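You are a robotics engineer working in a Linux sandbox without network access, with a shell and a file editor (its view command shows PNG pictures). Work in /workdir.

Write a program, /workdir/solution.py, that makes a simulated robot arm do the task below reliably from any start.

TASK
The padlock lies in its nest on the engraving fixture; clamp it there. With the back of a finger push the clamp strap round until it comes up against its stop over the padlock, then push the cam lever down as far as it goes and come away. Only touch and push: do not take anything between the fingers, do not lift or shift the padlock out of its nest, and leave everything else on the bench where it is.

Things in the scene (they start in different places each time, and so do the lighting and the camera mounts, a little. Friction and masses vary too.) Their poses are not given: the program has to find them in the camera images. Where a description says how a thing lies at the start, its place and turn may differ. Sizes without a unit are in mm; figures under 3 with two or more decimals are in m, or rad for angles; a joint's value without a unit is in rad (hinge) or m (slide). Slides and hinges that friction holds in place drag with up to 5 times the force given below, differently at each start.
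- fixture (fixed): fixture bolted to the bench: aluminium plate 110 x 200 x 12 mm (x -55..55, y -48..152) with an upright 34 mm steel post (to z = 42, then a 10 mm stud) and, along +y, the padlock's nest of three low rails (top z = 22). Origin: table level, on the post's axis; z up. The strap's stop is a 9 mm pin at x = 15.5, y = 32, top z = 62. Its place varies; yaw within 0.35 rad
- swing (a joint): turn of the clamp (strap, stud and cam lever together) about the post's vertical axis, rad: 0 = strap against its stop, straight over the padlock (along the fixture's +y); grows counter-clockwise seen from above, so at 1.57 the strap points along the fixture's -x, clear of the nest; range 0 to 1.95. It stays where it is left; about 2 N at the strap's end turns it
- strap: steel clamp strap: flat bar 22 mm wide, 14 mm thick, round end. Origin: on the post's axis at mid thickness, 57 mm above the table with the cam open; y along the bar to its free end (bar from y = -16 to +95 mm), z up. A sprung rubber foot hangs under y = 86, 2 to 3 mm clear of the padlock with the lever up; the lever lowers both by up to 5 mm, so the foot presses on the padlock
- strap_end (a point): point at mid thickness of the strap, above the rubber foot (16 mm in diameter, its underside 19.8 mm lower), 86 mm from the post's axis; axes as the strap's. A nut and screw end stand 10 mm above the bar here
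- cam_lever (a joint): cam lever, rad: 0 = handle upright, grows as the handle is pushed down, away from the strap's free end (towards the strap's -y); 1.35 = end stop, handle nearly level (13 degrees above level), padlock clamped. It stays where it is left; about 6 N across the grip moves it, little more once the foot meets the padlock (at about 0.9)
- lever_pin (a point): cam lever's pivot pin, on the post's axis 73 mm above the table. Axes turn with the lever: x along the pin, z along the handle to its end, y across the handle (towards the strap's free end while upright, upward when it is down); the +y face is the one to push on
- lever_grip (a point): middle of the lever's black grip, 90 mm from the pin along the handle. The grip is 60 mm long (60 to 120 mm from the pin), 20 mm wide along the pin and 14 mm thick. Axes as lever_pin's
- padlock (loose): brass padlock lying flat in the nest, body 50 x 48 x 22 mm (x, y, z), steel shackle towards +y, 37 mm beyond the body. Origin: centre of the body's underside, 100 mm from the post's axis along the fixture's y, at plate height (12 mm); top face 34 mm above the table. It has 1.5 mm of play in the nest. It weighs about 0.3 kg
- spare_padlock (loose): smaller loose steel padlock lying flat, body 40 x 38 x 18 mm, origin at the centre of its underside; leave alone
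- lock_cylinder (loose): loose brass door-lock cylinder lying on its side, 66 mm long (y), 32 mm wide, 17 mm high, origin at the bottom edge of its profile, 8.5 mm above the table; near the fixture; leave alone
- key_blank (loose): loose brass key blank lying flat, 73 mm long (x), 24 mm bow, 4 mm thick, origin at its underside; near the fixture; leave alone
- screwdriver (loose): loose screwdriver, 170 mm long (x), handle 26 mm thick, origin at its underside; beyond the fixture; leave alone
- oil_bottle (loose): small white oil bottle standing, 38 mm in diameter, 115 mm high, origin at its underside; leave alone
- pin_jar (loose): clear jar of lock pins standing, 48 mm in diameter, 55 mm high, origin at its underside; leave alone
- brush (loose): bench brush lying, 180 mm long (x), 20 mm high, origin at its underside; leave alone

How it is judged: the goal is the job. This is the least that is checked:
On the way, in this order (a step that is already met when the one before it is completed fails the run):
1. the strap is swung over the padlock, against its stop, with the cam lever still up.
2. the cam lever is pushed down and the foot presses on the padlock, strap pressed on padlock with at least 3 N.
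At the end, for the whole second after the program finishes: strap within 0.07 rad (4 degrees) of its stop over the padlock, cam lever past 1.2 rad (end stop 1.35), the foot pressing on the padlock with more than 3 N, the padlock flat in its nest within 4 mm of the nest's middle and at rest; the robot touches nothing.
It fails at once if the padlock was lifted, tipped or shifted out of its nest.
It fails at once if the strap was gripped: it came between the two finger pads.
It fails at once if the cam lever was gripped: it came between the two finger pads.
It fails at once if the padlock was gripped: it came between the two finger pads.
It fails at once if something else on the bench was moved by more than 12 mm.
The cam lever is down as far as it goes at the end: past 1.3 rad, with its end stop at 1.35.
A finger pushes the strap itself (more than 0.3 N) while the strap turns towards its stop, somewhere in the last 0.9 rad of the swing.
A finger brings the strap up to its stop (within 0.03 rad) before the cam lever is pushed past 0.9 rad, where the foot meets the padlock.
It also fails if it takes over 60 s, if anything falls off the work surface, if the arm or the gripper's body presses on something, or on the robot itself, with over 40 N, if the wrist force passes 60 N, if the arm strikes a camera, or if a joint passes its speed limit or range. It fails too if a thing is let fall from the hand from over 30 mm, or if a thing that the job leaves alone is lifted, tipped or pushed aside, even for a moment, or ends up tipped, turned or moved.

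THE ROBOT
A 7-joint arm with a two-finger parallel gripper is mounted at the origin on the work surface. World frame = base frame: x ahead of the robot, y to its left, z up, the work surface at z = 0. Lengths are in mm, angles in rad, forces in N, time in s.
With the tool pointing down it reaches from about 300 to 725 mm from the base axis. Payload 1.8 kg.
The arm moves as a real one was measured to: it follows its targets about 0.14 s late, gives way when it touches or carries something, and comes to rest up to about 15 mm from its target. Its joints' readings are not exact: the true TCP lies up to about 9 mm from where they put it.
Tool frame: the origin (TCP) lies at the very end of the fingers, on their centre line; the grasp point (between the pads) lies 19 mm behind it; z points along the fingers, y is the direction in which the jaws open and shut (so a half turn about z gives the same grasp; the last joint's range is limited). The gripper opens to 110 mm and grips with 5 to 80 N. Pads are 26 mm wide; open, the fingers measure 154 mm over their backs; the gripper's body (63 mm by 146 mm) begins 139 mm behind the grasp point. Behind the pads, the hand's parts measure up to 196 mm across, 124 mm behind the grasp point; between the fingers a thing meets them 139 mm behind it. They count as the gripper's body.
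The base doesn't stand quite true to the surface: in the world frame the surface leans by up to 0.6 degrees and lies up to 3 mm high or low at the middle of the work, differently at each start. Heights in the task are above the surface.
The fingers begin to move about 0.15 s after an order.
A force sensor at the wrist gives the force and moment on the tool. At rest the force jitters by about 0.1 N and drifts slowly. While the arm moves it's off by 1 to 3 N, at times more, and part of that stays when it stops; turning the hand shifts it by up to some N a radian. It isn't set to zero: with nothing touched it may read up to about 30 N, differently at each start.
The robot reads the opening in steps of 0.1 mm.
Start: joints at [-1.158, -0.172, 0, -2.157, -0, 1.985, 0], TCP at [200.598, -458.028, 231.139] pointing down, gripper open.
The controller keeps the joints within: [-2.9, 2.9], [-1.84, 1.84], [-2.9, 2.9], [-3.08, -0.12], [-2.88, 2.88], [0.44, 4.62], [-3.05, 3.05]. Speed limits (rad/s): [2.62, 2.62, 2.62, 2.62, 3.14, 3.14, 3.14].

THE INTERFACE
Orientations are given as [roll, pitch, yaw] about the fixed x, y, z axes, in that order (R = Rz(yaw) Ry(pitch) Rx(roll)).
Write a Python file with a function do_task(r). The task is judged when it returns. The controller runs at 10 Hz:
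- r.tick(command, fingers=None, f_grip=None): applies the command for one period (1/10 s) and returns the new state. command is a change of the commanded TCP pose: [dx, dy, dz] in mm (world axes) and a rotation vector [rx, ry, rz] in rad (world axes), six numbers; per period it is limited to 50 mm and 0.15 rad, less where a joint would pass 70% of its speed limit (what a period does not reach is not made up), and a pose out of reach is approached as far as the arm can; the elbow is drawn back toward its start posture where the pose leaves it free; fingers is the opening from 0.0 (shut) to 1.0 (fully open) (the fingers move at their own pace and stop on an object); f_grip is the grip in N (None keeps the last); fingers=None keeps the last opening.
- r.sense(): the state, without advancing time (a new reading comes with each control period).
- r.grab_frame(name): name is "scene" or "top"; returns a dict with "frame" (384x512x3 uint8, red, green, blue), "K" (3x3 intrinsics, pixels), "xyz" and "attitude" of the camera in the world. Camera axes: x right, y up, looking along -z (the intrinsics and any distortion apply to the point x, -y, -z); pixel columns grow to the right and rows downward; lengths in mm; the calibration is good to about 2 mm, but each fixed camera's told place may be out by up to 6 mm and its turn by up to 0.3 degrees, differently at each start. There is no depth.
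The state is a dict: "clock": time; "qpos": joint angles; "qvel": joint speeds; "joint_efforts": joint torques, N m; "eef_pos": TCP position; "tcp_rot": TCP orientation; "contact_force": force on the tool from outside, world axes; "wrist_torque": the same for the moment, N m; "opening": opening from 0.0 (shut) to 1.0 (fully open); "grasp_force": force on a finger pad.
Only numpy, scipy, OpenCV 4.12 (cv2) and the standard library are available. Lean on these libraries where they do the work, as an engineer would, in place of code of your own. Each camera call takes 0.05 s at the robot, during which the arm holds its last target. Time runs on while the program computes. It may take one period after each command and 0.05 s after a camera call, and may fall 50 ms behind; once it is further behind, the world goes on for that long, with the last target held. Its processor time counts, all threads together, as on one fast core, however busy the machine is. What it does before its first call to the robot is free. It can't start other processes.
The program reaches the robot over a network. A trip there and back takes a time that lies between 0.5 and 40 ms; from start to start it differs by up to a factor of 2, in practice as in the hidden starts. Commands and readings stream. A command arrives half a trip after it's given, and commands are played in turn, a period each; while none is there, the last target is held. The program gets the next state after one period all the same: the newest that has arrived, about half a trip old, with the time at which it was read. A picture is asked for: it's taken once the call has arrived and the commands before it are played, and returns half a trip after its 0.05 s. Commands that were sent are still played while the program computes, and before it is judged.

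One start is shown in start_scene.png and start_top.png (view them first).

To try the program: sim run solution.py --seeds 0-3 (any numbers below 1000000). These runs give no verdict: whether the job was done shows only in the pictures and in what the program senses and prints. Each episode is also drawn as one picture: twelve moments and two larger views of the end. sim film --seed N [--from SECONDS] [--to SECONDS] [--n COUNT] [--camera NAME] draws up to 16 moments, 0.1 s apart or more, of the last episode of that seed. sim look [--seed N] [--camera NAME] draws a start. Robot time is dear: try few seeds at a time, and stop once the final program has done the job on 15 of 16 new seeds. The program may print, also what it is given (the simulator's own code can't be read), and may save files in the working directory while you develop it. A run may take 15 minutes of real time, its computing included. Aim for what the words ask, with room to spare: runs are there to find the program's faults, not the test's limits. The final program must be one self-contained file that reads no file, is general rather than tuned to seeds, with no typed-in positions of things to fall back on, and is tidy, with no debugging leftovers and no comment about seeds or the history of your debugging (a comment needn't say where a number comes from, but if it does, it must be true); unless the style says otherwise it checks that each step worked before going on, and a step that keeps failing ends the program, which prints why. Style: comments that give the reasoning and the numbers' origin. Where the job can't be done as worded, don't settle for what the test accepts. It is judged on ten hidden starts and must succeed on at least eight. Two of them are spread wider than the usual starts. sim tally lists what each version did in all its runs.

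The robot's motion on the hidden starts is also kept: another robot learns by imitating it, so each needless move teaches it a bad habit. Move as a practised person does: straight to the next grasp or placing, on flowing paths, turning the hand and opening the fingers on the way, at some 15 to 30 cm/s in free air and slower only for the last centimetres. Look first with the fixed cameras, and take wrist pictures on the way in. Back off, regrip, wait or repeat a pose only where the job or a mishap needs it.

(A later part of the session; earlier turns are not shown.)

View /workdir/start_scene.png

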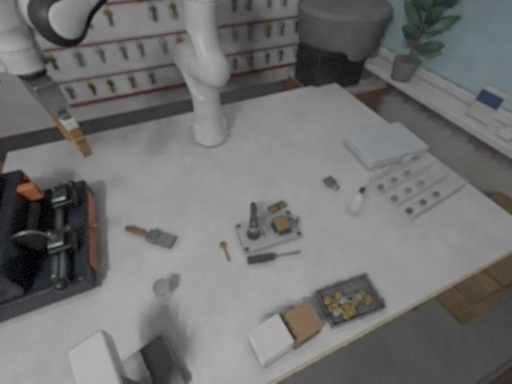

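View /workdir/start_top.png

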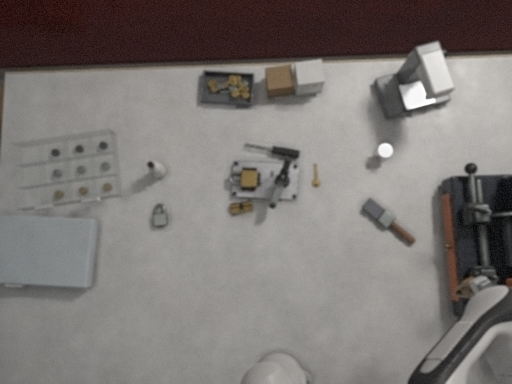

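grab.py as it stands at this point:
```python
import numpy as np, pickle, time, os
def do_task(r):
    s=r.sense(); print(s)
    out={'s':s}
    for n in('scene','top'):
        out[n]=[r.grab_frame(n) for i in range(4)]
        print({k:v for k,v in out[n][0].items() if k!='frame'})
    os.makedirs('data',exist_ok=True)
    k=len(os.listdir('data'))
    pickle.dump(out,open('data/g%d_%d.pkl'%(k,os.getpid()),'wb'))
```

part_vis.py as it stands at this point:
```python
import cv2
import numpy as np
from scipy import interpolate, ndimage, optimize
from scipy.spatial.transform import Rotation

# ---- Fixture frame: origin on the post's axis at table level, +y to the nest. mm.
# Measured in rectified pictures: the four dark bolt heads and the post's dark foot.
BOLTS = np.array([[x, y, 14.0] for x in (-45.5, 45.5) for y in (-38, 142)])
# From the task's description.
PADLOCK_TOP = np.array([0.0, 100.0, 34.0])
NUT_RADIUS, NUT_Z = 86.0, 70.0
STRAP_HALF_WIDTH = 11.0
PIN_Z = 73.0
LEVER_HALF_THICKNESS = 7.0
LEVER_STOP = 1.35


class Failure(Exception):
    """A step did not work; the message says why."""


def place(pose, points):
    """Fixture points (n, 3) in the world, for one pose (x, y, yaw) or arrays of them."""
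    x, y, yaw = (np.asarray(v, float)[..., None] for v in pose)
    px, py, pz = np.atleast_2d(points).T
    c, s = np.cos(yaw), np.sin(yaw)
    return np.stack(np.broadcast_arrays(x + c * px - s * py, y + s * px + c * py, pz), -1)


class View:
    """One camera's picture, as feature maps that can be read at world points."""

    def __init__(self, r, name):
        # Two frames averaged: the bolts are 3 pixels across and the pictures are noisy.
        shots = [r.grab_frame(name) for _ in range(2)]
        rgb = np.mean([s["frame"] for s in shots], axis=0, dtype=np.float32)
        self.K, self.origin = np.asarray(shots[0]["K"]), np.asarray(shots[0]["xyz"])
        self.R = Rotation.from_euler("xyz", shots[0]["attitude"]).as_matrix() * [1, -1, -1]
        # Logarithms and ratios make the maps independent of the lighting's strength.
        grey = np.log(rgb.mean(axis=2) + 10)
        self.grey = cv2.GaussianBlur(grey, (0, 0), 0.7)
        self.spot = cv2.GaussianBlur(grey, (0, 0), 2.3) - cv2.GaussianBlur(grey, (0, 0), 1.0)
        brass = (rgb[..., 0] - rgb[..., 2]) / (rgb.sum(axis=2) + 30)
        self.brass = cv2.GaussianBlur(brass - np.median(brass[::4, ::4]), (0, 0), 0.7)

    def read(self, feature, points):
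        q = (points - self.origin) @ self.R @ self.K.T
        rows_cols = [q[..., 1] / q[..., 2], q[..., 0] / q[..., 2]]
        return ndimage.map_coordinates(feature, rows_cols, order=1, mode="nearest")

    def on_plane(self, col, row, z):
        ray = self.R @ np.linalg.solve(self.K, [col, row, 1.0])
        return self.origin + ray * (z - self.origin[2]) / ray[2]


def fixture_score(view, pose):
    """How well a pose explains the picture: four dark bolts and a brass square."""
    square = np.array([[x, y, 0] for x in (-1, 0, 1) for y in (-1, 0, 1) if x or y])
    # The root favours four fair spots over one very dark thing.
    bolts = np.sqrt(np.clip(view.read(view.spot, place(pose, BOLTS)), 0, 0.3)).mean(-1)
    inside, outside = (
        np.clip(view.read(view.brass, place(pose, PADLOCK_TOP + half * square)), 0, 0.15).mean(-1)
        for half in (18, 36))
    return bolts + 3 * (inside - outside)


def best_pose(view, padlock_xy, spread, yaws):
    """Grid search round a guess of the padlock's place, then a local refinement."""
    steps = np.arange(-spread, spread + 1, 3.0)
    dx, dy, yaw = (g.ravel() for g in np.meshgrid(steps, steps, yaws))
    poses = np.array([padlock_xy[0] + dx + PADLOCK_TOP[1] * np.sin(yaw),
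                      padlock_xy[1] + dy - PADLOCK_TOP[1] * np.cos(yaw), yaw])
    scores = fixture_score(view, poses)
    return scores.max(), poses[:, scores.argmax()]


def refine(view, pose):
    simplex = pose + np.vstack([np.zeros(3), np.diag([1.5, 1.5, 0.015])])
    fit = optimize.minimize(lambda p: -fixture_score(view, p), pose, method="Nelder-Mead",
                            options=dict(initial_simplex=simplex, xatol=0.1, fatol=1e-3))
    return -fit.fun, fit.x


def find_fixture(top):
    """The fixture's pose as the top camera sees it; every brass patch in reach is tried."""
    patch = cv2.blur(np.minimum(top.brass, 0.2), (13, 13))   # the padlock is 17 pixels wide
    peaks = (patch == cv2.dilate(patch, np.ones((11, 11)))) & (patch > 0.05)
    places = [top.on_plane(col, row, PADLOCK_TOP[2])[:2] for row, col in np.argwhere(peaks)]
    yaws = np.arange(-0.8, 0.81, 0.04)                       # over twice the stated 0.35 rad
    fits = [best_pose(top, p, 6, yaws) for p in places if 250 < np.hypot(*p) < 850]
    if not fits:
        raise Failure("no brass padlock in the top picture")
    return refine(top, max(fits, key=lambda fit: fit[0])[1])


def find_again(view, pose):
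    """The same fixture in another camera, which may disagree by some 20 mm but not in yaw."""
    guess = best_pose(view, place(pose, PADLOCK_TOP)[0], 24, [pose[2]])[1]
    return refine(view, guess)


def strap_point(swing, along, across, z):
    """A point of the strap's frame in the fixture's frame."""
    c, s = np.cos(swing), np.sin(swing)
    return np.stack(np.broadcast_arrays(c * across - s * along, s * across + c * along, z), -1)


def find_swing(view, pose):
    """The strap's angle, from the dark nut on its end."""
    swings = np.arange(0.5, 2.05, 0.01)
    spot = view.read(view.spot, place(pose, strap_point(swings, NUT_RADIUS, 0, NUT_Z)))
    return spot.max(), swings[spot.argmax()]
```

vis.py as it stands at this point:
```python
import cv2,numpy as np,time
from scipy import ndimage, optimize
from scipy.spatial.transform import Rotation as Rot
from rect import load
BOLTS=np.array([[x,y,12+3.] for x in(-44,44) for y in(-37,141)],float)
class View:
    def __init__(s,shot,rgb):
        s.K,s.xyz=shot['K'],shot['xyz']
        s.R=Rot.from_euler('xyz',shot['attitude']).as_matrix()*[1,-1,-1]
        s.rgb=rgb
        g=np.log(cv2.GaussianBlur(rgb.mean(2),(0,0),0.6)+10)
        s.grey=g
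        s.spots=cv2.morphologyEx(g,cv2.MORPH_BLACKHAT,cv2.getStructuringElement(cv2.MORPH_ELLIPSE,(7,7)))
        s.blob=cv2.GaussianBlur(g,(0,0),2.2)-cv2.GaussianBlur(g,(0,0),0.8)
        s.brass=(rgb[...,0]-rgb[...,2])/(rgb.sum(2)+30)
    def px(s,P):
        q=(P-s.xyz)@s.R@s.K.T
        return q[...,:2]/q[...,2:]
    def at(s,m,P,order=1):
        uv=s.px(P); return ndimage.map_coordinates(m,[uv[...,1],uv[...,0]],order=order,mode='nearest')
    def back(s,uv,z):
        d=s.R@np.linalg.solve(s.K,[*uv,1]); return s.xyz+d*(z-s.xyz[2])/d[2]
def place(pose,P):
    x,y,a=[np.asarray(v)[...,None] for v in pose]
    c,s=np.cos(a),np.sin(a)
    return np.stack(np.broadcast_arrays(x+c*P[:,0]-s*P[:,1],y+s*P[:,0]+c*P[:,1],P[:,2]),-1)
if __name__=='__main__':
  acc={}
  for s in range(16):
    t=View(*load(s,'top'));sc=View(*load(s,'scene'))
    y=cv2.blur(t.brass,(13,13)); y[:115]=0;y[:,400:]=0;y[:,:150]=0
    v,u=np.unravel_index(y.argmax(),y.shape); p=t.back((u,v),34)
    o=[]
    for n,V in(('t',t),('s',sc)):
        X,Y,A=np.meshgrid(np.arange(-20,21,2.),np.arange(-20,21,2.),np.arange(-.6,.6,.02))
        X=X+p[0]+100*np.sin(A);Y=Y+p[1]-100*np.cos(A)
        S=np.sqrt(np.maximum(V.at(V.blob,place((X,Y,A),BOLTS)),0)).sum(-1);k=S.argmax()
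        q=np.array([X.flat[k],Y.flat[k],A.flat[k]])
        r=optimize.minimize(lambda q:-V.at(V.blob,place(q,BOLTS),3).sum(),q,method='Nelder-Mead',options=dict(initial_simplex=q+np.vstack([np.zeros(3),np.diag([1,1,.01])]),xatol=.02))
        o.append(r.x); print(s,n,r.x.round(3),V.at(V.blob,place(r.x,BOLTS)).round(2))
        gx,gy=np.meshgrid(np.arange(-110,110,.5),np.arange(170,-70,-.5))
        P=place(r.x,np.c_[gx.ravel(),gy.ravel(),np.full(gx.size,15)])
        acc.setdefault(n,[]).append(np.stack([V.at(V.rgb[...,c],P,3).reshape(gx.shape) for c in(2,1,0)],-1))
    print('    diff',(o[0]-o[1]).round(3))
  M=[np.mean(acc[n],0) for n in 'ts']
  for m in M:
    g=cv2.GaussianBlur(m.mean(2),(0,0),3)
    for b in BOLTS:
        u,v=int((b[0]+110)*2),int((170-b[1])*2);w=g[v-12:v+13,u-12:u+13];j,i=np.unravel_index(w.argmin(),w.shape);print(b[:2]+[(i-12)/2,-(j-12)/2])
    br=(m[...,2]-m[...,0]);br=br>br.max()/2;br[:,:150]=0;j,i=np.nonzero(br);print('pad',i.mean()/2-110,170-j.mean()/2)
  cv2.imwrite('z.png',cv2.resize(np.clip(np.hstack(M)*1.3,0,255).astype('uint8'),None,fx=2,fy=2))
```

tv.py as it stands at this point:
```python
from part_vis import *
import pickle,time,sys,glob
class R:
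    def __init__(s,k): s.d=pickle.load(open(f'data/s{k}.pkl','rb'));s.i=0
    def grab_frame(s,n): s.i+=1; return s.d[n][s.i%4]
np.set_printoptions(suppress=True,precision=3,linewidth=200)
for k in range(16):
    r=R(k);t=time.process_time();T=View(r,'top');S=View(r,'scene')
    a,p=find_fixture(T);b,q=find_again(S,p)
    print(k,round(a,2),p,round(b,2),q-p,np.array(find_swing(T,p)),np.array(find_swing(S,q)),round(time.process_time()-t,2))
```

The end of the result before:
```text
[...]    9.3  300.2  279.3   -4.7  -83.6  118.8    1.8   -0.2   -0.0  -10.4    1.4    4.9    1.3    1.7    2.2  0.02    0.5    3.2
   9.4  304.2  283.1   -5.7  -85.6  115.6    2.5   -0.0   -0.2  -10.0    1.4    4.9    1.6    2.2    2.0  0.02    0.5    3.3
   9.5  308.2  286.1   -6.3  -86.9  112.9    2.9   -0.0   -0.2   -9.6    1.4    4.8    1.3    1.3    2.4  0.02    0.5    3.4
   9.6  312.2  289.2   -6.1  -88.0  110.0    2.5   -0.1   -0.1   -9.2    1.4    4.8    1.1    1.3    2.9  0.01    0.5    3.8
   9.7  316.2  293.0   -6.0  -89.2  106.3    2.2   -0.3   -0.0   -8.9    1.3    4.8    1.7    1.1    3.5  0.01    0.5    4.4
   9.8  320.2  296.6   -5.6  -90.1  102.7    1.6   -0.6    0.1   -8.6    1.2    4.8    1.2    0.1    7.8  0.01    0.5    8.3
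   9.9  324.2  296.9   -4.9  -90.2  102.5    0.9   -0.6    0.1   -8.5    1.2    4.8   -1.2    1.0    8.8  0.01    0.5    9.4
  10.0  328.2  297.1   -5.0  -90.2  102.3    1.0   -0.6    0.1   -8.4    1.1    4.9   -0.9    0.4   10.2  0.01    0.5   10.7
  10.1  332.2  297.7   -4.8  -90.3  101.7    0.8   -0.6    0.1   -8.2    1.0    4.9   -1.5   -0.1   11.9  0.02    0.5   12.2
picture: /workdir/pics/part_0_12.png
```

```bash
cd /workdir; sed -i 's/range(4)/range(2)/' grab.py; for s in $(seq 16 47); do sim run grab.py --seeds $s >/dev/null; mv data/g* s$s.pkl; done; mv s*.pkl data/
cat > solution.py <<'E'
"""Clamp the padlock in its nest: swing the strap to its stop, then press the cam lever down.

The fixed cameras give the fixture's pose and the strap's angle. The fingers stay shut, so
nothing can come between them; together they make a wedge with a 26 mm wide edge. The back
of one finger pushes the strap round its arc, the back of the other pushes the lever round
its own, and each push ends when the wrist feels the stop. Lengths in mm, angles in rad.
"""
import cv2
import numpy as np
from scipy import interpolate, ndimage, optimize
from scipy.spatial.transform import Rotation

# ---- The fixture's frame: origin on the post's axis at table level, +y towards the nest.
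# The four dark bolt heads, measured in rectified pictures.
BOLTS = np.array([[x, y, 14.0] for x in (-45.5, 45.5) for y in (-38, 142)])
# From the task's description.
PADLOCK_TOP = np.array([0.0, 100.0, 34.0])
NUT_RADIUS, NUT_Z = 86.0, 70.0      # the nut stands from z = 64 to 74
CAM_DROP = 5.0
STRAP_HALF_WIDTH = 11.0
SWING_MAX = 1.95
PIN_Z = 73.0
GRIP_HALF_THICKNESS = 7.0
LEVER_STOP = 1.35

# ---- Where the finger pushes.
# Strap: the 26 mm wide finger passes between the post (radius 17) and the padlock (from 76),
# and its tip runs 19 mm below the strap's top and 11 mm above the padlock's.
STRAP_PUSH_RADIUS, STRAP_PUSH_Z = 55.0, 45.0
# Lever: near the middle of the grip (60 to 120 from the pin), leaving room for errors.
LEVER_PUSH_RADIUS = 95.0
FINGER_BACK = 3.0       # TCP to the touching side of the finger, from where the stops were felt
SWING_TOLERANCE = 0.055  # under the 0.07 asked for; the picture is good to about 0.015

# ---- The arm. Measured: it trails its target by 0.2 s and gives way by some 2 mm per newton.
PERIOD = 0.1
LAG = 0.25              # the trail, plus the age of a reading
FREE_SPEED, ACCELERATION, TURN_RATE = 280.0, 500.0, 1.3
MAX_STEP, MAX_TURN = 30.0, 0.14     # per period; the controller drops what passes its own limits
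MAX_LOAD = 50.0         # N, under the wrist's limit of 60
MAX_LEAD = 120.0        # how far the target may run on to build up that load
STOP_WINDOW = 20.0      # a stop counts this near to its expected place: cameras' plus arm's error
ATTEMPTS = 3


class Failure(Exception):
    """A step did not work; the message says why."""


# ---------------------------------------------------------------- geometry

def place(pose, points):
    """Fixture points (n, 3) in the world, for one pose (x, y, yaw) or for arrays of them."""
    x, y, yaw = (np.asarray(v, float)[..., None] for v in pose)
    px, py, pz = np.atleast_2d(points).T
    c, s = np.cos(yaw), np.sin(yaw)
    return np.stack(np.broadcast_arrays(x + c * px - s * py, y + s * px + c * py, pz), -1)


def direction(fixture, vector):
    """A vector of the fixture's frame in the world."""
    return Rotation.from_euler("z", fixture[2]).apply(vector)


def strap_point(swing, along, across, z):
    """A point that turns with the strap, in the fixture's frame."""
    c, s = np.cos(swing), np.sin(swing)
    return np.stack(np.broadcast_arrays(c * across - s * along, s * across + c * along, z), -1)


def hand_poses(fixture, points, yaw, tilt):
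    """Rows (x, y, z, yaw, tilt) in the world, from points and yaw in the fixture's frame."""
    return np.column_stack(np.broadcast_arrays(*place(fixture, points).T, fixture[2] + yaw, tilt))


def curve(controls):
    """A smooth curve from the first control point to the last, rounding the corners between."""
    degree = min(3, len(controls) - 1)
    knots = np.r_[[0] * degree, np.linspace(0, 1, len(controls) - degree + 1), [1] * degree]
    return interpolate.BSpline(knots, np.array(controls, float), degree)(np.linspace(0, 1, 300))


# ---------------------------------------------------------------- seeing

class View:
    """One camera's picture, as feature maps that can be read at world points."""

    def __init__(self, r, name, frames=2):
        # Frames are averaged: a bolt head is only 3 pixels across and the pictures are noisy.
        shots = [r.grab_frame(name) for _ in range(frames)]
        rgb = np.mean([shot["frame"] for shot in shots], axis=0, dtype=np.float32)
        self.K, self.origin = np.asarray(shots[0]["K"]), np.asarray(shots[0]["xyz"])
        self.R = Rotation.from_euler("xyz", shots[0]["attitude"]).as_matrix() * [1, -1, -1]
        # Logarithms and ratios make the maps independent of how strong the light is.
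        self.grey = cv2.GaussianBlur(np.log(rgb.mean(axis=2) + 10), (0, 0), 1.0)
        self.spot = cv2.GaussianBlur(self.grey, (0, 0), 2.1) - self.grey    # small dark things
        brass = (rgb[..., 0] - rgb[..., 2]) / (rgb.sum(axis=2) + 30)
        self.brass = cv2.GaussianBlur(brass - np.median(brass[::4, ::4]), (0, 0), 0.7)

    def read(self, feature, pose, points):
        """A feature map's values at fixture points, with the fixture at the given pose(s)."""
        q = (place(pose, points) - self.origin) @ self.R @ self.K.T
        rows_cols = [q[..., 1] / q[..., 2], q[..., 0] / q[..., 2]]
        return ndimage.map_coordinates(feature, rows_cols, order=1, mode="nearest")

    def on_plane(self, col, row, z):
        ray = self.R @ np.linalg.solve(self.K, [col, row, 1.0])
        return self.origin + ray * (z - self.origin[2]) / ray[2]


def fixture_score(view, pose):
    """How well a pose explains the picture: four dark bolts, a brass square, a dark post."""
    ring = np.array([[x, y, 0] for x in (-1, 0, 1) for y in (-1, 0, 1) if x or y])
    # The root favours four fair spots over one very dark thing.
    bolts = np.sqrt(np.clip(view.read(view.spot, pose, BOLTS), 0, 0.3)).mean(-1)
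    # Rings just inside and well outside the padlock's 50 x 48 top face.
    on_padlock, round_padlock = (
        np.clip(view.read(view.brass, pose, PADLOCK_TOP + half * ring), 0, 0.15).mean(-1)
        for half in (18, 36))
    # The post holds the fit in place when glare on the plate washes the bolts out.
    on_post, round_post = (view.read(view.grey, pose, [0, 0, 18] + half * ring).mean(-1)
                           for half in (12, 32))
    return bolts + 3 * (on_padlock - round_padlock) + 0.3 * (round_post - on_post)


def search(view, padlock_xy, spread, yaws, step):
    """The best (score, pose) on a grid of yaws and of places round a guess of the padlock's."""
    offsets = np.arange(-spread, spread + step / 2, step)
    dx, dy, yaw = (grid.ravel() for grid in np.meshgrid(offsets, offsets, yaws))
    poses = np.array([padlock_xy[0] + dx + PADLOCK_TOP[1] * np.sin(yaw),
                      padlock_xy[1] + dy - PADLOCK_TOP[1] * np.cos(yaw), yaw])
    scores = fixture_score(view, poses)
    return scores.max(), poses[:, scores.argmax()]


def refine(view, pose):
    """Sub-pixel fit to the bolts alone: (their clarity, pose). The faintest may be hidden."""
    simplex = pose + np.vstack([np.zeros(3), np.diag([1.5, 1.5, 0.015])])
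    fit = optimize.minimize(lambda p: -view.read(view.spot, p, BOLTS).sum(), pose,
                            method="Nelder-Mead",
                            options=dict(initial_simplex=simplex, xatol=0.1, fatol=1e-3))
    return np.sort(view.read(view.spot, fit.x, BOLTS))[1], fit.x


def find_fixture(top, scene):
    """The fixture's pose (x, y, yaw) as each camera sees it: (top's, scene's)."""
    # Every brass patch in reach is tried as the padlock, which is some 17 pixels wide.
    patch = cv2.blur(np.minimum(top.brass, 0.2), (13, 13))
    peaks = (patch == cv2.dilate(patch, np.ones((11, 11)))) & (patch > 0.04)
    places = [top.on_plane(col, row, PADLOCK_TOP[2])[:2] for row, col in np.argwhere(peaks)]
    yaws = np.arange(-0.8, 0.81, 0.04)      # over twice the stated 0.35
    fits = [search(top, p, 6, yaws, 3) for p in places if 250 < np.hypot(*p) < 900]
    score, in_top = max(fits, key=lambda fit: fit[0], default=(0, None))
    if score < 0.6:
        raise Failure("the fixture with its padlock is not in the top picture")
    # The cameras' calibration errors let them disagree by up to some 25 mm.
    padlock = place(in_top, PADLOCK_TOP)[0]
    _, in_scene = search(scene, padlock, 27, in_top[2] + np.arange(-0.12, 0.13, 0.04), 3)

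    # A camera that is dazzled takes its yaw from the other, and only its place from its picture.
    views, coarse = (top, scene), (in_top, in_scene)
    fine = [refine(view, pose) for view, pose in zip(views, coarse)]
    yaw = max(fine, key=lambda fit: fit[0])[1][2]
    return [pose if clarity > 0.12 and abs(pose[2] - yaw) < 0.03
            else search(view, place(guess, PADLOCK_TOP)[0], 9, [yaw], 1)[1]
            for view, guess, (clarity, pose) in zip(views, coarse, fine)]


def find_swing(top, pose, low, high, nut_z):
    """The strap's angle between low and high, from the dark nut on its end; None if unseen."""
    swings = np.arange(low, high, 0.005)
    spot = top.read(top.spot, pose, strap_point(swings, NUT_RADIUS, 0, nut_z))
    return swings[spot.argmax()] if spot.max() > 0.12 else None


# ---------------------------------------------------------------- moving

class Path:
    """Legs of (hand poses, speed limit) joined end to end, indexed by distance travelled."""

    def __init__(self, *legs):
        # Each leg starts on the last pose of the one before, which is kept only once.
        poses = np.vstack([legs[0][0][:1]] + [p[1:] for p, _ in legs])
        speeds = np.concatenate([[FREE_SPEED]] + [np.broadcast_to(v, len(p))[1:] for p, v in legs])
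        steps = np.linalg.norm(np.diff(poses[:, :3], axis=0), axis=1)
        turns = np.linalg.norm(np.diff(poses[:, 3:], axis=0), axis=1)
        speeds[1:] = np.minimum(speeds[1:], TURN_RATE * steps / (turns + 1e-9))
        for i in reversed(range(len(steps))):       # brake in time for each slower stretch
            speeds[i] = min(speeds[i], np.sqrt(speeds[i + 1] ** 2 + 2 * ACCELERATION * steps[i]))
        self.s = np.r_[0, np.cumsum(steps)]
        self.leg_ends = self.s[np.cumsum([len(p) - 1 for p, _ in legs])]
        self.length = self.s[-1]
        self.points, self.speeds = poses[:, :3], speeds
        self.tangents = np.gradient(self.points, self.s, axis=0)
        self.pose = interpolate.interp1d(self.s, poses, axis=0)

    def next_speed(self, s, speed):
        limit = np.interp(s + speed * PERIOD / 2, self.s, self.speeds)
        return min(speed + ACCELERATION * PERIOD, limit)

    def locate(self, point):
        """(distance along the path, tangent there, vector from the point across to the path)."""
        i = np.linalg.norm(self.points - point, axis=1).argmin()
        tangent, offset = self.tangents[i], self.points[i] - point
        return self.s[i] - offset @ tangent, tangent, offset - (offset @ tangent) * tangent


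class Arm:
    """The arm with its fingers shut, pointing down; tilt leans the hand's top to its own -y."""

    def __init__(self, r):
        self.r = r
        self.state = r.sense()
        self.rest_force = np.array(self.state["contact_force"])
        self.target = np.array(self.state["eef_pos"], float)
        self.rotation = Rotation.from_euler("xyz", self.state["tcp_rot"])
        self.angles = np.array([self.state["tcp_rot"][2], 0.0])

    @property
    def pose(self):
        return np.r_[self.state["eef_pos"], self.angles]

    def command(self, position, angles):
        """One period towards a target position and (yaw, tilt)."""
        step = position - self.target
        wanted = Rotation.from_euler("xyz", [np.pi + angles[1], 0, angles[0]])
        turn = (wanted * self.rotation.inv()).as_rotvec()
        step *= min(1.0, MAX_STEP / (np.linalg.norm(step) + 1e-9))
        turn *= min(1.0, MAX_TURN / (np.linalg.norm(turn) + 1e-9))
        self.state = self.r.tick(np.r_[step, turn], fingers=0.0, f_grip=40)
        self.target = self.target + step
        self.rotation = Rotation.from_rotvec(turn) * self.rotation
        self.angles = angles

    def ease_off(self, back):
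        """Bring the target, which has run far ahead during a push, back to the hand and beyond."""
        goal = self.state["eef_pos"] + np.asarray(back)
        while np.linalg.norm(goal - self.target) > 0.1:
            self.command(goal, self.angles)
        return np.r_[goal, self.angles]

    def glide(self, controls):
        """Move through free air along a curve, slowing down at its end."""
        poses = curve(controls)
        path = Path((poses, np.r_[[FREE_SPEED] * (len(poses) - 1), 20]))
        s = speed = 0.0
        while s < path.length:
            speed = path.next_speed(s, speed)
            s = min(s + speed * PERIOD, path.length)
            pose = path.pose(s)
            self.command(pose[:3], pose[3:])

    def follow(self, path, lean):
        """Follow a path whose first leg is in free air; yields (progress, tangent) each period.

        The arm is soft: it pushes only as hard as its target leads it. On these tight arcs a
        target far along the path would pull inwards and turn the hand too soon, so the target
        stays with the hand and the rest of the lead is laid along the tangent.
        lean is a unit vector, or zero: the side to which the finger may press and stray.
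        """
        s = aim = speed = reached = 0.0
        trim, across, tangent = np.zeros(3), np.zeros(3), path.tangents[0]
        while s < path.length + MAX_LEAD:
            speed = path.next_speed(aim, speed)
            s += speed * PERIOD
            aim = min(s, path.length)
            if reached > path.leg_ends[0]:
                aim = min(aim, reached + speed * LAG + 3)
            lead = (s - aim) * tangent
            # Pressing down, this arm also presses away from its base (measured: 0.27 N per N).
            lead += 0.4 * max(-lead[2], 0) * lean
            pose = path.pose(aim)
            # Gains are well under 1 because of the lag; trim takes out the joints' friction.
            self.command(pose[:3] + lead + 0.6 * across + trim, pose[3:])
            reached, tangent, across = path.locate(self.state["eef_pos"])
            if reached > path.leg_ends[1]:
                across += np.clip(-across @ lean, 0, 5) * lean
            if speed < 120:
                trim = np.clip(trim + 0.12 * across, -20, 20)
            yield reached, tangent

    def push(self, path, name, lean=np.zeros(3), least_drag=0.0):
        """Push a thing until it is against its stop.

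        The path's legs: approach, lead-in, arc to where the stop should be, run-on beyond it.
        Friction differs at each start, so it is measured on the arc; the stop is where the
        finger stands still although it pushes clearly harder than that.
        """
        stop = path.leg_ends[2]
        free, loads, trail, drag = [self.rest_force], [0.0], [0.0] * 3, least_drag
        for reached, tangent in self.follow(path, lean):
            force = np.array(self.state["contact_force"])
            trail.append(reached)
            if reached < path.leg_ends[0]:
                # The sensor's zero shifts as the hand turns, so it is taken just before contact.
                free.append(force)
                if reached > 10 and np.linalg.norm(force - self.rest_force) > 20:
                    raise Failure(f"the hand met something on its way to the {name}")
                continue
            loads.append((np.mean(free[-5:], axis=0) - force) @ tangent)
            # The hand flexes by up to 2 mm in 0.3 s as the load grows; moving, it covers 10.
            still = trail[-1] - trail[-4] < 3.5
            if reached < stop - STOP_WINDOW:
                drag = max(np.median(loads[-5:]), least_drag)
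            elif still and min(loads[-2:]) > min(1.3 * drag + 4, MAX_LOAD - 6):
                return
            if loads[-1] > MAX_LOAD:
                raise Failure(f"the {name} jammed {stop - reached:.0f} mm short of its stop")
            if reached > stop + STOP_WINDOW:
                break
        raise Failure(f"the finger did not feel the {name} come up against its stop")


# ---------------------------------------------------------------- the job

def swing_strap(arm, fixture, swing, least_drag):
    """Push the strap from the given angle to its stop. Returns the fixture's corrected pose."""
    def poses(angle, gap, z=STRAP_PUSH_Z):
        # The hand turns with the strap, and leans back so that the finger's sloping back
        # (about 0.3 rad) stands nearly upright against the strap's side and does not ride up.
        across = -(STRAP_HALF_WIDTH + FINGER_BACK + gap)
        points = strap_point(angle, STRAP_PUSH_RADIUS, across, z)
        return hand_poses(fixture, points, angle - np.pi / 2, 0.22)

    # Stay above the 115 mm bottle until close, then sweep down to 24 mm behind the strap.
    start = arm.pose
    above, low, lead_in = poses(swing, np.array([75, 44, 24]),
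                                np.array([190, STRAP_PUSH_Z + 5, STRAP_PUSH_Z]))
    midway = (start + above) / 2
    midway[2] = start[2]
    angles = np.linspace(swing, 0, 90)
    path = Path((curve([start, midway, above, low, lead_in]), FREE_SPEED),
                (poses(swing, np.linspace(24, 0, 25)), 60),
                (poses(angles, 0), np.interp(angles, [0.1, 0.4], [35, 70])),
                (poses(0, np.linspace(0, -30, 31)), 35))
    arm.push(path, "strap", least_drag=least_drag)

    # The strap at its stop lies in the lever's plane, so this touch takes the cameras' and
    # the arm's sideways errors out of the aim at the 20 mm wide grip.
    sideways = direction(fixture, [1, 0, 0])
    error = (arm.pose - poses(0, 0)[0])[:3] @ sideways
    return fixture + error * sideways


def press_lever(arm, fixture):
    """From the strap's side, rise behind the lever and push it over and down to its stop.

    The lever turns with the strap, and a few newtons sideways on it undo the swing. So all
    that is sideways is made to act towards the stop: the finger is yawed to bear on the
    grip's +x edge, drifts 6 mm towards -x on the way down, and leans that way as it presses.
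    """
    def poses(angle, gap):
        off = GRIP_HALF_THICKNESS + FINGER_BACK + gap
        c, s, share = np.cos(angle), np.sin(angle), angle / LEVER_STOP
        points = np.stack(np.broadcast_arrays(2 - 6 * share, off * c - LEVER_PUSH_RADIUS * s,
                                              PIN_Z + off * s + LEVER_PUSH_RADIUS * c), -1)
        # The hand tips over with the lever a little, which keeps the other finger off it.
        return hand_poses(fixture, points, -0.15, 0.3 * share)

    start = arm.ease_off(direction(fixture, [-6, 0, 8]))
    # Up beside the strap and over it, turning the hand, wide of the upright lever.
    rising = hand_poses(fixture, [[-22, 60, 85], [-4, 66, 135]],
                        np.array([-1.25, -0.65]), np.array([0.18, 0.08]))
    high, lead_in = poses(0, np.array([54, 26]))
    # The arc starts from upright, so it meets the lever wherever that has been left.
    angles = np.linspace(0, LEVER_STOP, 130)
    path = Path((curve([start, *rising, high, lead_in]), FREE_SPEED),
                (poses(0, np.linspace(26, 0, 27)), 80),
                (poses(angles, 0), np.interp(angles, [1.0, 1.3], [80, 40])),
                (poses(LEVER_STOP, np.linspace(0, -30, 31)), 40))
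    arm.push(path, "lever", lean=direction(fixture, [-1, 0, 0]))


def come_away(arm, fixture, lever_down):
    """Lift off and draw back to the right of the fixture, out of the top camera's view of it."""
    start = arm.ease_off(direction(fixture, [-8, 0, 6]))
    end = np.r_[fixture[:2] + [-70, -170], 220, start[3], 0]
    if lever_down:
        arm.glide([start, np.r_[start[:2], 190, start[3:]], end])
    else:
        # The lever may still stand up to z = 193: get above it before crossing over.
        overhead = np.r_[start[:2], 230, start[3:]]
        arm.glide([start, overhead])
        arm.glide([overhead, end])
    arm.command(end[:3], end[3:])


def clamp(r):
    top, scene = View(r, "top"), View(r, "scene")
    in_top, in_scene = find_fixture(top, scene)
    # The two cameras' errors are independent and alike in size.
    fixture = (in_top + in_scene) / 2
    # Pushing from the far end of the range meets the strap wherever it is.
    swing = find_swing(top, in_top, 0.6, SWING_MAX + 0.1, NUT_Z) or SWING_MAX

    arm = Arm(r)
    lever_down = False
    for _ in range(ATTEMPTS):
        try:
            # Under the lowered lever the foot drags too, and the arc is too short to measure it.
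            felt = swing_strap(arm, fixture, swing, least_drag=15.0 if lever_down else 0.0)
            if not lever_down:
                press_lever(arm, felt)
                lever_down = True
        except Failure as failure:
            print(failure)
            come_away(arm, fixture, lever_down)
            swing = swing if lever_down else SWING_MAX
            continue
        come_away(arm, fixture, lever_down)
        swing = find_swing(View(r, "top", frames=4), in_top, -0.15, 0.25, NUT_Z - CAM_DROP)
        if swing is None:
            print("Clamped: both stops were felt, but the camera cannot make out the strap.")
            return
        if swing < SWING_TOLERANCE:
            print(f"Clamped: both stops were felt, and the strap is seen at {swing:.3f} rad.")
            return
        print(f"the strap is seen {swing:.3f} rad off its stop")
    raise Failure(f"the padlock is not properly clamped after {ATTEMPTS} attempts")


def do_task(r):
    try:
        clamp(r)
    except Failure as failure:
        print(f"Giving up: {failure}")
E
cat > tv.py <<'E'
from solution import *
import pickle,time,sys,glob
class R:
    def __init__(s,k): s.d=pickle.load(open(f'data/s{k}.pkl','rb'));s.i=0
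    def grab_frame(s,n): s.i+=1; return s.d[n][s.i%2]
np.set_printoptions(suppress=True,precision=3,linewidth=200)
ims=[]
for k in range(48):
    r=R(k);t=time.process_time();T=View(r,'top');S=View(r,'scene')
    p,q=find_fixture(T,S);sw=find_swing(T,p,.6,2.05,70);t=time.process_time()-t
    a=np.arange(.6,2.05,.01);v=T.read(T.spot,p,strap_point(a,86,0,70))
    # best false candidate
    patch = cv2.blur(np.minimum(T.brass, 0.2), (13, 13));peaks = (patch == cv2.dilate(patch, np.ones((11, 11)))) & (patch > 0.04)
    pl=[T.on_plane(c,w,34)[:2] for w,c in np.argwhere(peaks)]
    f=max([search(T,x,6,np.arange(-.8,.81,.04),3)[0] for x in pl if 250<np.hypot(*x)<900 and np.linalg.norm(x-place(p,PADLOCK_TOP)[0,:2])>20],default=0)
    print(k,p,q-p,'score %.2f false %.2f clar %.2f %.2f swing %.2f nut %.2f other %.2f t %.2f'%(fixture_score(T,p),f,refine(T,p)[0],refine(S,q)[0],sw,v.max(),v[abs(a-sw)>.2].max(),t))
    for V,pp,n in((T,p,'top'),(S,q,'scene')):
        px=lambda P:(lambda q:q[...,:2]/q[...,2:])((place(pp,P)-V.origin)@V.R@V.K.T)
        u,w=px([0,40,30])[0].astype(int);z=cv2.resize(r.d[n][0]['frame'][w-40:w+40,u-42:u+42,::-1],None,fx=3,fy=3,interpolation=cv2.INTER_CUBIC)
        for P in [*BOLTS,PADLOCK_TOP,strap_point(sw,86,0,70)]: cv2.circle(z,tuple(((px(P)[0]-[u-42.5,w-40.5])*3).astype(int).tolist()),1,(0,0,255),-1)
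        if k>=16: ims.append(z)
cv2.imwrite('z.png',np.vstack([np.hstack(ims[i:i+8]) for i in range(0,64,8)]))
E
python3 tv.py
```

View /workdir/z.png

```text
0 [564.124  53.803  -0.349] [-12.108   0.851   0.   ] score 1.02 false 0.59 clar 0.27 0.03 swing 1.71 nut 0.44 other 0.03 t 0.07
1 [650.414  91.315   0.305] [  9.255 -12.716   0.   ] score 0.99 false 0.63 clar 0.27 0.09 swing 1.37 nut 0.34 other 0.04 t 0.07
2 [524.843 -31.42   -0.296] [-5.99   3.533  0.017] score 1.04 false 0.54 clar 0.30 0.26 swing 1.54 nut 0.43 other 0.05 t 0.08
3 [530.216  10.879   0.06 ] [1.441 2.204 0.014] score 1.04 false 0.71 clar 0.27 0.20 swing 1.20 nut 0.37 other 0.14 t 0.08
4 [570.944 -74.444  -0.302] [-8.029 -0.401  0.003] score 1.05 false 0.61 clar 0.27 0.14 swing 1.53 nut 0.38 other 0.06 t 0.10
5 [552.392 126.556  -0.157] [ 3.091 -6.832  0.   ] score 1.06 false 0.57 clar 0.29 0.11 swing 1.17 nut 0.39 other 0.01 t 0.08
6 [655.287  67.073  -0.092] [1.882 2.761 0.003] score 0.85 false 0.53 clar 0.22 0.21 swing 1.83 nut 0.27 other 0.02 t 0.07
7 [618.392 128.81   -0.194] [-7.66   6.805 -0.007] score 1.08 false 0.59 clar 0.23 0.22 swing 1.34 nut 0.37 other 0.17 t 0.07
8 [531.735  82.72    0.194] [9.717 1.745 0.011] score 1.04 false 0.55 clar 0.27 0.18 swing 1.70 nut 0.36 other 0.06 t 0.24
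9 [ 564.878 -110.897    0.187] [-10.193   1.448   0.007] score 1.00 false 0.64 clar 0.26 0.22 swing 1.60 nut 0.48 other 0.05 t 0.10
10 [597.707 -65.195  -0.248] [1.799 3.689 0.   ] score 0.95 false 0.58 clar 0.24 0.08 swing 1.49 nut 0.30 other 0.04 t 0.08
11 [640.422  47.038  -0.324] [ 3.883 -4.208 -0.011] score 0.99 false 0.73 clar 0.27 0.28 swing 1.21 nut 0.41 other 0.04 t 0.10
12 [581.6   136.17   -0.223] [ 2.917 -6.67  -0.006] score 1.07 false 0.58 clar 0.27 0.21 swing 1.35 nut 0.36 other 0.11 t 0.10
13 [520.344  93.9    -0.164] [-9.455 -4.863  0.009] score 0.92 false 0.56 clar 0.22 0.17 swing 1.19 nut 0.29 other 0.07 t 0.07
14 [635.61  -72.174   0.254] [ 0.386 -1.542 -0.001] score 1.13 false 0.56 clar 0.26 0.20 swing 1.54 nut 0.32 other 0.10 t 0.08
15 [488.694  89.752  -0.314] [ 4.259 -5.179  0.009] score 0.97 false 0.56 clar 0.23 0.23 swing 1.49 nut 0.29 other 0.07 t 0.06
16 [579.927  47.487  -0.107] [ 9.249  7.023 -0.005] score 1.03 false 0.66 clar 0.27 0.24 swing 1.52 nut 0.41 other 0.05 t 0.06
17 [554.975 -27.191  -0.098] [ 9.106 -6.315  0.   ] score 0.92 false 0.60 clar 0.22 0.12 swing 1.28 nut 0.29 other 0.03 t 0.07
18 [544.128  91.605  -0.294] [ 2.212 -1.849  0.011] score 1.03 false 0.56 clar 0.29 0.17 swing 1.80 nut 0.38 other 0.03 t 0.07
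19 [470.386 160.738  -0.304] [-12.668  -1.877   0.023] score 0.94 false 0.70 clar 0.24 0.17 swing 1.35 nut 0.24 other 0.05 t 0.06
20 [ 608.468 -108.934    0.024] [-0.855  2.409 -0.022] score 0.97 false 0.57 clar 0.23 0.25 swing 1.35 nut 0.26 other 0.01 t 0.06
21 [652.081  43.658  -0.288] [-10.003  -3.481  -0.007] score 0.89 false 0.60 clar 0.17 0.24 swing 1.54 nut 0.20 other 0.11 t 0.06
22 [680.451 -27.669   0.105] [-2.312  4.406 -0.   ] score 1.02 false 0.55 clar 0.22 0.20 swing 1.44 nut 0.34 other 0.14 t 0.07
23 [582.566 101.526  -0.28 ] [-5.096  4.899  0.006] score 1.07 false 0.64 clar 0.23 0.19 swing 1.57 nut 0.29 other 0.15 t 0.07
24 [631.017  -8.513   0.002] [ 3.37  -6.73   0.009] score 1.00 false 0.71 clar 0.30 0.24 swing 1.52 nut 0.40 other 0.04 t 0.08
25 [517.805  -4.222  -0.091] [ 6.871 -4.261 -0.006] score 0.89 false 0.55 clar 0.20 0.22 swing 1.08 nut 0.24 other 0.09 t 0.08
26 [521.131 -99.782   0.148] [9.253 2.258 0.001] score 0.95 false 0.51 clar 0.22 0.13 swing 1.66 nut 0.32 other 0.02 t 0.07
27 [544.607  33.537  -0.132] [0.652 7.156 0.011] score 1.02 false 0.51 clar 0.22 0.24 swing 1.77 nut 0.34 other 0.21 t 0.06
28 [612.652   1.278  -0.324] [-0.432  0.629 -0.008] score 0.99 false 0.70 clar 0.24 0.21 swing 1.14 nut 0.31 other 0.17 t 0.07
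29 [553.758  35.546  -0.156] [ 7.977 -3.598  0.   ] score 1.03 false 0.59 clar 0.25 0.20 swing 1.21 nut 0.35 other 0.05 t 0.08
30 [505.185 -93.961   0.074] [ 8.963  3.842 -0.021] score 1.01 false 0.69 clar 0.24 0.26 swing 1.61 nut 0.45 other 0.04 t 0.07
31 [ 681.78  -143.592   -0.029] [-13.001  -1.822   0.008] score 0.97 false 0.57 clar 0.23 0.19 swing 1.59 nut 0.33 other 0.02 t 0.06
32 [654.781 -32.568  -0.127] [-4.475 -8.785  0.008] score 1.02 false 0.53 clar 0.28 0.19 swing 1.61 nut 0.32 other 0.06 t 0.07
33 [611.241  63.195  -0.176] [-0.045 -2.812  0.   ] score 0.97 false 0.65 clar 0.24 0.01 swing 1.53 nut 0.39 other 0.03 t 0.06
34 [499.402  74.542   0.114] [-0.146  3.135 -0.006] score 0.92 false 0.54 clar 0.19 0.17 swing 1.43 nut 0.27 other 0.04 t 0.07
35 [579.55  -98.87    0.315] [ 0.331 -4.517 -0.001] score 0.85 false 0.66 clar 0.20 0.19 swing 1.15 nut 0.25 other 0.03 t 0.06
36 [652.213 -10.796  -0.06 ] [ 3.254  8.142 -0.014] score 1.01 false 0.54 clar 0.21 0.28 swing 1.59 nut 0.20 other 0.12 t 0.07
37 [530.396 -80.864   0.149] [-2.162  0.421 -0.002] score 1.03 false 0.59 clar 0.25 0.13 swing 1.34 nut 0.37 other 0.06 t 0.16
38 [513.701 -70.502   0.098] [-7.962 -9.892 -0.009] score 0.97 false 0.61 clar 0.24 0.26 swing 1.72 nut 0.30 other 0.06 t 0.06
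39 [633.174 107.643  -0.135] [ 4.318  4.875 -0.002] score 1.04 false 0.63 clar 0.25 0.20 swing 1.52 nut 0.26 other 0.08 t 0.07
40 [545.005 -10.679  -0.309] [ 3.06  11.437 -0.001] score 0.95 false 0.71 clar 0.26 0.16 swing 1.59 nut 0.34 other 0.04 t 0.07
41 [510.545 141.897   0.221] [ 3.909  2.205 -0.001] score 1.00 false 0.50 clar 0.20 0.17 swing 1.72 nut 0.22 other 0.10 t 0.06
42 [671.279 -40.225   0.136] [-1.582  1.503  0.003] score 0.91 false 0.51 clar 0.15 0.26 swing 1.18 nut 0.14 other 0.06 t 0.07
43 [ 603.955 -180.075    0.234] [-2.657  1.419  0.   ] score 1.07 false 0.62 clar 0.27 0.09 swing 1.51 nut 0.39 other 0.06 t 0.07
44 [533.936 -28.818   0.335] [-0.343 -2.197  0.005] score 1.07 false 0.57 clar 0.27 0.23 swing 1.71 nut 0.38 other 0.15 t 0.08
45 [631.012 -70.931   0.206] [-12.656   9.736   0.01 ] score 1.01 false 0.73 clar 0.24 0.13 swing 1.47 nut 0.29 other 0.07 t 0.06
46 [591.661  30.354   0.087] [2.646 1.501 0.011] score 1.04 false 0.61 clar 0.28 0.15 swing 1.77 nut 0.27 other 0.05 t 0.07
47 [534.252 -62.851  -0.283] [-1.685 -9.071  0.012] score 1.03 false 0.73 clar 0.26 0.19 swing 1.78 nut 0.40 other 0.08 t 0.07
```

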